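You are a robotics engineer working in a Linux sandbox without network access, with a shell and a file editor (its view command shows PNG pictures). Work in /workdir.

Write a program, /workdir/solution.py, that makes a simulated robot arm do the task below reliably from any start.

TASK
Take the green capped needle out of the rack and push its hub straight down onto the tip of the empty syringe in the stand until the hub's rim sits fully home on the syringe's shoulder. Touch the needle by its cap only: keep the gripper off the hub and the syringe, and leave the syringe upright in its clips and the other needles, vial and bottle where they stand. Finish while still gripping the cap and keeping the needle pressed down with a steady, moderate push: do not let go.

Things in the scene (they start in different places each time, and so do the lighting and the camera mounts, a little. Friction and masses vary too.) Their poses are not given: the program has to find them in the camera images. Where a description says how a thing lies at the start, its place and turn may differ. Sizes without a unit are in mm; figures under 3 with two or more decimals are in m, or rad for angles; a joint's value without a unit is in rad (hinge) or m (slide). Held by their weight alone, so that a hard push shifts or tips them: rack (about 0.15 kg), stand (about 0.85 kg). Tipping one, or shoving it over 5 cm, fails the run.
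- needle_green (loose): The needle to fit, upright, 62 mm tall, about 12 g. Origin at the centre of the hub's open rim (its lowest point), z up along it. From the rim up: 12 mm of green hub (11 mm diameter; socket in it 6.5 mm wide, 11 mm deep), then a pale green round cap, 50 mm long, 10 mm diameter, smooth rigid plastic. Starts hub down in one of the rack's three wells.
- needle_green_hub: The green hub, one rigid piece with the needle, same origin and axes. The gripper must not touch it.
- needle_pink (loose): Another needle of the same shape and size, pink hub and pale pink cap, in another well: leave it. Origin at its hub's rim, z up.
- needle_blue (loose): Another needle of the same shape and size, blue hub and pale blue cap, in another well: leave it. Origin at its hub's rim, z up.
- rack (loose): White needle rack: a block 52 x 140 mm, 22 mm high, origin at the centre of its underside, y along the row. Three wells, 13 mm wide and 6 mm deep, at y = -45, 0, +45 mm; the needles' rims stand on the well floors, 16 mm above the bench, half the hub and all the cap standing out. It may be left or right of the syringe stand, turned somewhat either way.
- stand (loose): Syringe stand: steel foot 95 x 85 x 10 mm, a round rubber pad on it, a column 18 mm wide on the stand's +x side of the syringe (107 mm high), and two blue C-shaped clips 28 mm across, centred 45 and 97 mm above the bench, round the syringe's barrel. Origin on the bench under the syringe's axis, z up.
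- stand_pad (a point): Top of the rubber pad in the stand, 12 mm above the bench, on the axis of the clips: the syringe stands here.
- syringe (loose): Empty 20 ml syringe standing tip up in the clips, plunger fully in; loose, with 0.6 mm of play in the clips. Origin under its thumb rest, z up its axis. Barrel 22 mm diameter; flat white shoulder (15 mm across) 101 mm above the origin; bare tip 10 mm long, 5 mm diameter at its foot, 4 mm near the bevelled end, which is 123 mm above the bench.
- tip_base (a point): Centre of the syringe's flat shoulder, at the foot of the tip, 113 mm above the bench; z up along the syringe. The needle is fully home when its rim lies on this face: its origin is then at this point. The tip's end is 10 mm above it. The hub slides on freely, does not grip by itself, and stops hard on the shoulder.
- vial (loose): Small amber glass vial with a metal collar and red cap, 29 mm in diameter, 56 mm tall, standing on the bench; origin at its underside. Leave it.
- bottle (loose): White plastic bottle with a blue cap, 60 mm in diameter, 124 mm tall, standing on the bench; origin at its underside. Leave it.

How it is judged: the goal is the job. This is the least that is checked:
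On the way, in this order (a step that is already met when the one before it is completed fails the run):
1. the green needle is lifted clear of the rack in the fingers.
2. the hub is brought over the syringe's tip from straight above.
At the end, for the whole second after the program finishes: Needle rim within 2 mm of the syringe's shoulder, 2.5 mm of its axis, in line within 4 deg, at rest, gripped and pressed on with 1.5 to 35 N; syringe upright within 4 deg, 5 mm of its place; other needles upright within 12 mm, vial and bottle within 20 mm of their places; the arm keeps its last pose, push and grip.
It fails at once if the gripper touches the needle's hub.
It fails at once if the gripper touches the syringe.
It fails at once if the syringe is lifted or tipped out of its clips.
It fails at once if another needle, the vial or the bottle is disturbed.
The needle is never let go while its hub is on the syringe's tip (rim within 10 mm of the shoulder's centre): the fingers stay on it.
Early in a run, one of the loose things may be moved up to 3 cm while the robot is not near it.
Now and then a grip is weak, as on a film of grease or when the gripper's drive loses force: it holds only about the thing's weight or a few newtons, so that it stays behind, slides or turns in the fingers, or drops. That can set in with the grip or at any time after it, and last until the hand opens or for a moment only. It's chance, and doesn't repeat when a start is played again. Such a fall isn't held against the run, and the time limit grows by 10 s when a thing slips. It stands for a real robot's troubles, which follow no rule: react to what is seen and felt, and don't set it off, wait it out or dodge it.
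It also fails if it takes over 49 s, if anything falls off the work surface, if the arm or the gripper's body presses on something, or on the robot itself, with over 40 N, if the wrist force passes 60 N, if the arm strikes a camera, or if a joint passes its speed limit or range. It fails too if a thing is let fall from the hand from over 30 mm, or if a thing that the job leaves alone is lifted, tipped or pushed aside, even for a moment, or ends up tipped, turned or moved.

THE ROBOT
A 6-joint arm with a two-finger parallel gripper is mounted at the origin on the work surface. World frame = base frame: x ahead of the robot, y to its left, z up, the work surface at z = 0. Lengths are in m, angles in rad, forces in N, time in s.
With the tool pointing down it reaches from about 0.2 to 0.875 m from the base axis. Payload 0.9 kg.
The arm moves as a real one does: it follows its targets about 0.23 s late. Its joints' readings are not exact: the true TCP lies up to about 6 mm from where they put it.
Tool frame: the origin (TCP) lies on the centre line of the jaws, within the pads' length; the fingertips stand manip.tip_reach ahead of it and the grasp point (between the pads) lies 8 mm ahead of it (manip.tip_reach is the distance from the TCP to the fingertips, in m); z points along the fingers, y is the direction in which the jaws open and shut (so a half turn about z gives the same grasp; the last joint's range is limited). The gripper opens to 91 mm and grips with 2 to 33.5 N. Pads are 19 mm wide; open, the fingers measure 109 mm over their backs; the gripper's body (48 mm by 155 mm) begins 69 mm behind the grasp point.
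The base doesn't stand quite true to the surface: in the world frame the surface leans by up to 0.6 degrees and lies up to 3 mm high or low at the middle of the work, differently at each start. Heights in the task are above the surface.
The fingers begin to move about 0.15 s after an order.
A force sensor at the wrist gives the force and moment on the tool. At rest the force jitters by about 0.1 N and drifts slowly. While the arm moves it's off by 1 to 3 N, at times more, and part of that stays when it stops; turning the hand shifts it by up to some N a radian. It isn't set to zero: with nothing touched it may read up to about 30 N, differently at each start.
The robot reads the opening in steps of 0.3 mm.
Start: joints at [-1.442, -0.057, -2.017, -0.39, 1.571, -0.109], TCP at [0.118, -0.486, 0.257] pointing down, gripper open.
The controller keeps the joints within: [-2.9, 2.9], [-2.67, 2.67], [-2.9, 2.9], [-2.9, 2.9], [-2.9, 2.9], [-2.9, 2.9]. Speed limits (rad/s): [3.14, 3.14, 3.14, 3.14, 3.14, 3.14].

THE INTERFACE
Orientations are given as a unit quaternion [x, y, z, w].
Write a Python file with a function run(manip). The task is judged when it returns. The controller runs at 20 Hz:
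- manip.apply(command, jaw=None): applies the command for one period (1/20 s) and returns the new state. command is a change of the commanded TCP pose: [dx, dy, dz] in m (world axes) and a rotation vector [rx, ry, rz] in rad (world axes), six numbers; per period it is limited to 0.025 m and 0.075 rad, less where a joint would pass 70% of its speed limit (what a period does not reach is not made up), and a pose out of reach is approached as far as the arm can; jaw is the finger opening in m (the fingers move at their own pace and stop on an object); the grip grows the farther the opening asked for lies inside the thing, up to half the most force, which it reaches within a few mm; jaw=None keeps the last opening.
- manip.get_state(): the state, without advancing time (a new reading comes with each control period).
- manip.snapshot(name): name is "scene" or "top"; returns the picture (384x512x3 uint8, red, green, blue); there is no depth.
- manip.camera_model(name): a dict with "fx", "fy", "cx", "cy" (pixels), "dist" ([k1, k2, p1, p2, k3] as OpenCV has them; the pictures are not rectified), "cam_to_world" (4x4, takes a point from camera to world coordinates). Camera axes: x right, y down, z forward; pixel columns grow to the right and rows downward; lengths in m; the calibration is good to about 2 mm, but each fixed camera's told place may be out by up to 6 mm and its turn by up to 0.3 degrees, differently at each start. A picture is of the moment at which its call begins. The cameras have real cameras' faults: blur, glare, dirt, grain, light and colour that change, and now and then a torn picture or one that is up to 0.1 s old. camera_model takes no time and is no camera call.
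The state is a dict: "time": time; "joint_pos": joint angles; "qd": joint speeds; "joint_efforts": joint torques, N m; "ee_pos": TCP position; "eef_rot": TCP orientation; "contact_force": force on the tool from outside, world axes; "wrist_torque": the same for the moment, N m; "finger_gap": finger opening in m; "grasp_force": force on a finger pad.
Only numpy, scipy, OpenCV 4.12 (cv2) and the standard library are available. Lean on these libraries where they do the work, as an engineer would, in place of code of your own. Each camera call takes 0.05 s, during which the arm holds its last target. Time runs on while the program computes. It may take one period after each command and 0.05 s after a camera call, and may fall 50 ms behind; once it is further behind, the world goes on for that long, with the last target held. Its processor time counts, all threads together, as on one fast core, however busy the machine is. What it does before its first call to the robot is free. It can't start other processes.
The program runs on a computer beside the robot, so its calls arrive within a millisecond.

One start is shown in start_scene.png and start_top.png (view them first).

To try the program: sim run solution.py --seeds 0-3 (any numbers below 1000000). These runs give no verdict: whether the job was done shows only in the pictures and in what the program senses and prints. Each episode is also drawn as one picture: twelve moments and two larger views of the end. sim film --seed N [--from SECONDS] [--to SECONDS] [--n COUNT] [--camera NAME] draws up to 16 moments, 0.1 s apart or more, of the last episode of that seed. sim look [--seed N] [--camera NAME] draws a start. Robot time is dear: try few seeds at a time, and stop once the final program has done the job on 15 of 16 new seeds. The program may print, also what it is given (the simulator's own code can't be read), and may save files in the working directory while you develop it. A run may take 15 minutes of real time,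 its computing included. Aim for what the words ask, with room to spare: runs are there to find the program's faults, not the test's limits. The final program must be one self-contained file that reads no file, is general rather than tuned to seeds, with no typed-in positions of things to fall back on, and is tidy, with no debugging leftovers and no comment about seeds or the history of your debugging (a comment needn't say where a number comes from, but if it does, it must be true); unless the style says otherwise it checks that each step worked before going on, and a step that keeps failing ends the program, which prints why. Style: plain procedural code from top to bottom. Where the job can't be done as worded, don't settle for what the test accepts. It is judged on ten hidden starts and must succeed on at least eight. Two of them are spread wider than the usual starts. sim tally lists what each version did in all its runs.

View /workdir/start_scene.png

View /workdir/start_top.png

```bash
cd /workdir; ls -la; sim --help; sim run --help; sim look --help; sim film --help; nproc; python3 -c "import numpy,scipy,cv2;print(numpy.__version__,scipy.__version__,cv2.__version__)"
```

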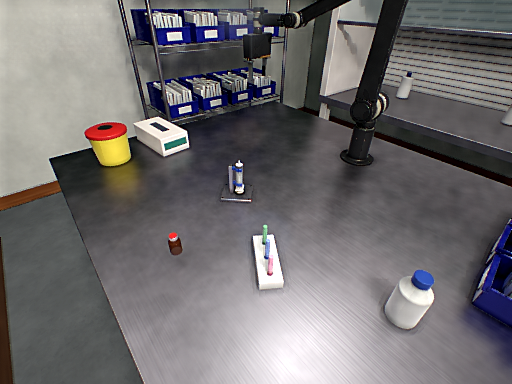

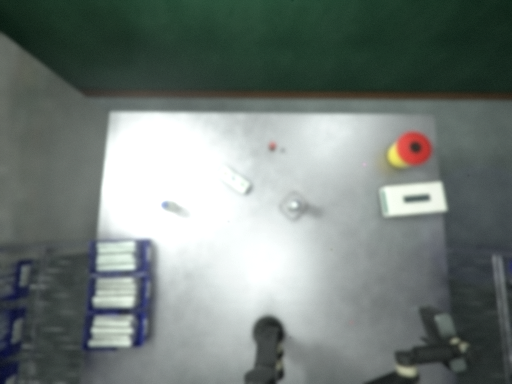

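```text
total 500
drwxr-xr-x  3 agent agent   4096 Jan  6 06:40 .
drwxr-xr-x 23 root  root    4096 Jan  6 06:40 ..
drwxr-xr-x  2 agent agent   4096 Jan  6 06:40 pics
-rw-r--r--  1 agent agent 276455 Jan  1  1970 start_scene.png
-rw-r--r--  1 agent agent 219571 Jan  1  1970 start_top.png
usage: sim [-h] {run,look,film,tally} ...

positional arguments:
  {run,look,film,tally}

options:
  -h, --help            show this help message and exit
usage: sim run [-h] [--seeds SEEDS] [--film] program

positional arguments:
  program

options:
  -h, --help     show this help message and exit
  --seeds SEEDS
  --film
usage: sim look [-h] [--seed SEED] [--camera CAMERA]

options:
  -h, --help       show this help message and exit
  --seed SEED
  --camera CAMERA
usage: sim film [-h] [--seed SEED] [--from START] [--to STOP] [--n N]
                [--camera CAMERA]

options:
  -h, --help       show this help message and exit
  --seed SEED
  --from START
  --to STOP
  --n N
  --camera CAMERA
4
2.3.5 1.16.1 4.12.0
```

```bash
cd /workdir; mkdir -p d; cat > probe.py <<'E'
import numpy as np, cv2, pickle, time, os
def run(manip):
    s=manip.get_state(); print(s, manip.tip_reach, dir(manip))
    out={}
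    for c in ('scene','top'):
        m=manip.camera_model(c); print(c,m)
        out[c]=(m,[manip.snapshot(c) for _ in range(8)])
    n=len([f for f in os.listdir('/workdir/d') if f.startswith('p')])
    pickle.dump(out,open('/workdir/d/p%d_%d.pkl'%(n,os.getpid()),'wb'))
E
time sim run probe.py --seeds 0-1; ls d pics; sim tally
```

```text
seed 0: ran (2.1 s)
  peaks (forces smoothed over 0.04 s; joint_speed as a share of its limit): {'wrist_N': 0.13, 'joint_speed': 0.0}
  printed:
    {'time': 0.0, 'joint_pos': array([-1.44163688, -0.0548863 , -2.0200111 , -0.38683928,  1.56934521,
           -0.10921806]), 'qd': array([ 0.00066856, -0.00040817, -0.00157911, -0.00020589, -0.00185222,
            0.00029341]), 'joint_efforts': array([-5.30841498e-03, -8.40210831e+00,  9.37996274e+00, -1.97536284e+00,
           -1.70954527e-03,  3.80488629e-03]), 'ee_pos': array([ 0.11760306, -0.48457339,  0.25463087]), 'eef_rot': array([ 0.78616589, -0.61800376, -0.003182  , -0.00210316]), 'contact_force': array([  3.54156666,   6.70961677, -11.23240252]), 'wrist_torque': array([ 0.2278732 , -0.01359065,  0.0646153 ]), 'grasp_force': 0.0, 'finger_gap': 0.09102500000000001} 0.019 ['Unreachable', '__class__', '__delattr__', '__dict__', '__dir__', '__doc__', '__eq__', '__format__', '__ge__', '__getattribute__', '__getstate__', '__gt__', '__hash__', '__init__', '__init_subclass__', '__le__', '__lt__', '__module__', '__ne__', '__new__', '__reduce__', '__reduce_ex__', '__repr__', '__setattr__', '__sizeof__', '__str__', '__subclasshook__', '__weakref__', 'apply', 'camera_model', 'get_state', 'snapshot', 'tip_reach']
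    scene {'fx': 262.3644444444445, 'fy': 262.3644444444445, 'cx': 255.5, 'cy': 191.5, 'dist': array([-0.0058,  0.0002,  0.    ,  0.    ,  0.    ]), 'cam_to_world': array([[-0.77437777,  0.39537961, -0.49397777,  0.92044581],
           [ 0.63260774,  0.49874469, -0.59250416,  0.46000624],
           [ 0.01210473, -0.77131621, -0.636337  ,  0.5415366 ],
           [ 0.        ,  0.        ,  0.        ,  1.        ]])}
    top {'fx': 281.38666666666666, 'fy': 281.38666666666666, 'cx': 259.21200000000005, 'cy': 188.06533333333334, 'dist': array([0., 0., 0., 0., 0.]), 'cam_to_world': array([[-0.00731967, -0.98899922,  0.1477395 ,  0.41187795],
           [-0.9999664 ,  0.00778464,  0.0025693 ,  0.0184192 ],
           [-0.00369113, -0.14771573, -0.98902297,  1.22384445],
           [ 0.        ,  0.        ,  0.        ,  1.        ]])}
seed 1: ran (2.1 s)
  peaks (forces smoothed over 0.04 s; joint_speed as a share of its limit): {'wrist_N': 0.01, 'joint_speed': 0.0}
  printed:
    {'time': 0.0, 'joint_pos': array([-1.44352366, -0.05709634, -2.02000944, -0.3868633 ,  1.5677012 ,
           -0.10911958]), 'qd': array([ 3.67597550e-05,  2.29424654e-04, -7.87165344e-04,  3.77133195e-04,
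            1.60218058e-03,  1.54123444e-03]), 'joint_efforts': array([ 8.47659911e-02, -1.02033179e+01,  9.37783778e+00, -1.97092207e+00,
            5.31856607e-02,  8.84554838e-03]), 'ee_pos': array([ 0.11635006, -0.48473639,  0.25573151]), 'eef_rot': array([ 7.85554954e-01, -6.18784389e-01, -2.95847652e-03, -7.36272586e-04]), 'contact_force': array([ 0.97229857, -6.46582874, -2.89829817]), 'wrist_torque': array([ 0.02236895, -0.0018137 ,  0.02435866]), 'grasp_force': 0.0, 'finger_gap': 0.09102500000000001} 0.019 ['Unreachable', '__class__', '__delattr__', '__dict__', '__dir__', '__doc__', '__eq__', '__format__', '__ge__', '__getattribute__', '__getstate__', '__gt__', '__hash__', '__init__', '__init_subclass__', '__le__', '__lt__', '__module__', '__ne__', '__new__', '__reduce__', '__reduce_ex__', '__repr__', '__setattr__', '__sizeof__', '__str__', '__subclasshook__', '__weakref__', 'apply', 'camera_model', 'get_state', 'snapshot', 'tip_reach']
    scene {'fx': 262.3644444444445, 'fy': 262.3644444444445, 'cx': 255.5, 'cy': 191.5, 'dist': array([-0.0058,  0.0002,  0.    ,  0.    ,  0.    ]), 'cam_to_world': array([[-0.74702057,  0.40188407, -0.5295748 ,  0.92724843],
           [ 0.66468907,  0.46612318, -0.58388151,  0.44187111],
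           [ 0.01219441, -0.78817408, -0.61533155,  0.49489207],
           [ 0.        ,  0.        ,  0.        ,  1.        ]])}
    top {'fx': 281.38666666666666, 'fy': 281.38666666666666, 'cx': 259.21200000000005, 'cy': 188.06533333333334, 'dist': array([0., 0., 0., 0., 0.]), 'cam_to_world': array([[-1.99784952e-02, -9.88716405e-01,  1.48461210e-01,
             4.04456594e-01],
           [-9.99795389e-01,  2.02275273e-02,  1.67590208e-04,
             3.64851863e-02],
           [-3.16870237e-03, -1.48427485e-01, -9.88918218e-01,
             1.24357367e+00],
           [ 0.00000000e+00,  0.00000000e+00,  0.00000000e+00,
             1.00000000e+00]])}
2 run
d:
p0_873.pkl
p1_872.pkl

pics:
version 1, probe.py: 2 runs, on seeds 0-1; peak wrist force 0 N, highest fall 0 mm, largest shift of a thing to be left alone 0 mm
The program as it stands hasn't run.

real	0m15.469s
user	0m0.038s
sys	0m0.007s
```

```bash
cd /workdir; sim run probe.py --seeds 2-11 | grep -v '^    ' ; ls d pics; sim look --seed 0; sim look --seed 0 --camera foo
```

```text
seed 2: ran (2.1 s)
  peaks (forces smoothed over 0.04 s; joint_speed as a share of its limit): {'wrist_N': 0.01, 'joint_speed': 0.0}
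  printed:
seed 3: ran (2.1 s)
  peaks (forces smoothed over 0.04 s; joint_speed as a share of its limit): {'wrist_N': 0.13, 'joint_speed': 0.0}
  printed:
seed 4: ran (2.1 s)
  peaks (forces smoothed over 0.04 s; joint_speed as a share of its limit): {'wrist_N': 0.13, 'joint_speed': 0.0}
  printed:
seed 5: ran (2.1 s)
  peaks (forces smoothed over 0.04 s; joint_speed as a share of its limit): {'wrist_N': 0.13, 'joint_speed': 0.0}
  printed:
seed 6: ran (2.1 s)
  peaks (forces smoothed over 0.04 s; joint_speed as a share of its limit): {'wrist_N': 0.13, 'joint_speed': 0.0}
  printed:
seed 7: ran (2.1 s)
  peaks (forces smoothed over 0.04 s; joint_speed as a share of its limit): {'wrist_N': 0.01, 'joint_speed': 0.0}
  printed:
seed 8: ran (2.1 s)
  peaks (forces smoothed over 0.04 s; joint_speed as a share of its limit): {'wrist_N': 0.13, 'joint_speed': 0.0}
  printed:
seed 9: ran (2.1 s)
  peaks (forces smoothed over 0.04 s; joint_speed as a share of its limit): {'wrist_N': 0.13, 'joint_speed': 0.0}
  printed:
seed 10: ran (2.1 s)
  peaks (forces smoothed over 0.04 s; joint_speed as a share of its limit): {'wrist_N': 0.13, 'joint_speed': 0.0}
  printed:
seed 11: ran (2.1 s)
  peaks (forces smoothed over 0.04 s; joint_speed as a share of its limit): {'wrist_N': 0.14, 'joint_speed': 0.0}
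  printed:
10 run
d:
p0_873.pkl
p10_9099.pkl
p11_9102.pkl
p1_872.pkl
p2_2544.pkl
p3_2536.pkl
p4_2542.pkl
p5_2539.pkl
p6_5819.pkl
p7_5825.pkl
p8_5822.pkl
p9_5828.pkl

pics:
picture: /workdir/pics/look_1.png
refused: cameras: scene, top
```

```bash
cd /workdir; cat > v.py <<'E'
import pickle,glob,cv2,numpy as np
fs=sorted(glob.glob('d/p*.pkl'),key=lambda f:int(f[3:].split('_')[0]))
D=[pickle.load(open(f,'rb')) for f in fs]
for c in('scene','top'):
    ims=[d[c][1][0][:,:,::-1] for d in D]
    cv2.imwrite(f'{c}_all.png',np.vstack([np.hstack(ims[i:i+3]) for i in range(0,12,3)]))
for d in D: print(d['scene'][0]['cam_to_world'][:3,3],d['scene'][0]['cam_to_world'][:3,2],d['top'][0]['cam_to_world'][:3,3])
E
python3 v.py
```

View /workdir/scene_all.png

View /workdir/top_all.png

```text
[0.92724843 0.44187111 0.49489207] [-0.5295748  -0.58388151 -0.61533155] [0.40445659 0.03648519 1.24357367]
[0.92044581 0.46000624 0.5415366 ] [-0.49397777 -0.59250416 -0.636337  ] [0.41187795 0.0184192  1.22384445]
[0.92677664 0.44631027 0.52504302] [-0.49044722 -0.60914726 -0.62321837] [0.40434183 0.03705256 1.23256367]
[0.93873402 0.46553687 0.52536333] [-0.49302159 -0.61193636 -0.61843642] [0.40339597 0.04410621 1.24678447]
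[0.93367682 0.45222077 0.52604438] [-0.49544277 -0.59787757 -0.63014195] [0.4062481  0.03237271 1.24453557]
[0.93953165 0.47973753 0.52327908] [-0.53352357 -0.59722231 -0.59889741] [0.40255058 0.02490269 1.24968297]
[0.92579048 0.45629291 0.52972479] [-0.50719609 -0.5877271  -0.63034037] [0.44010077 0.01949636 1.2390944 ]
[0.95537563 0.46264257 0.49524148] [-0.55104564 -0.62021611 -0.55828368] [0.43042308 0.04529789 1.23838481]
[0.91224533 0.44176213 0.50383331] [-0.49300027 -0.61595782 -0.61444829] [0.38521075 0.01641631 1.22672603]
[0.93129616 0.47185085 0.50454283] [-0.50588918 -0.62784811 -0.59150899] [0.41291193 0.03956222 1.24729741]
[0.92704942 0.4659413  0.52143482] [-0.47844307 -0.60598342 -0.63551264] [0.43949293 0.02133116 1.2549743 ]
[0.91306453 0.48113572 0.51874078] [-0.49524582 -0.61666878 -0.61192417] [0.39626185 0.0317645  1.24946248]
```

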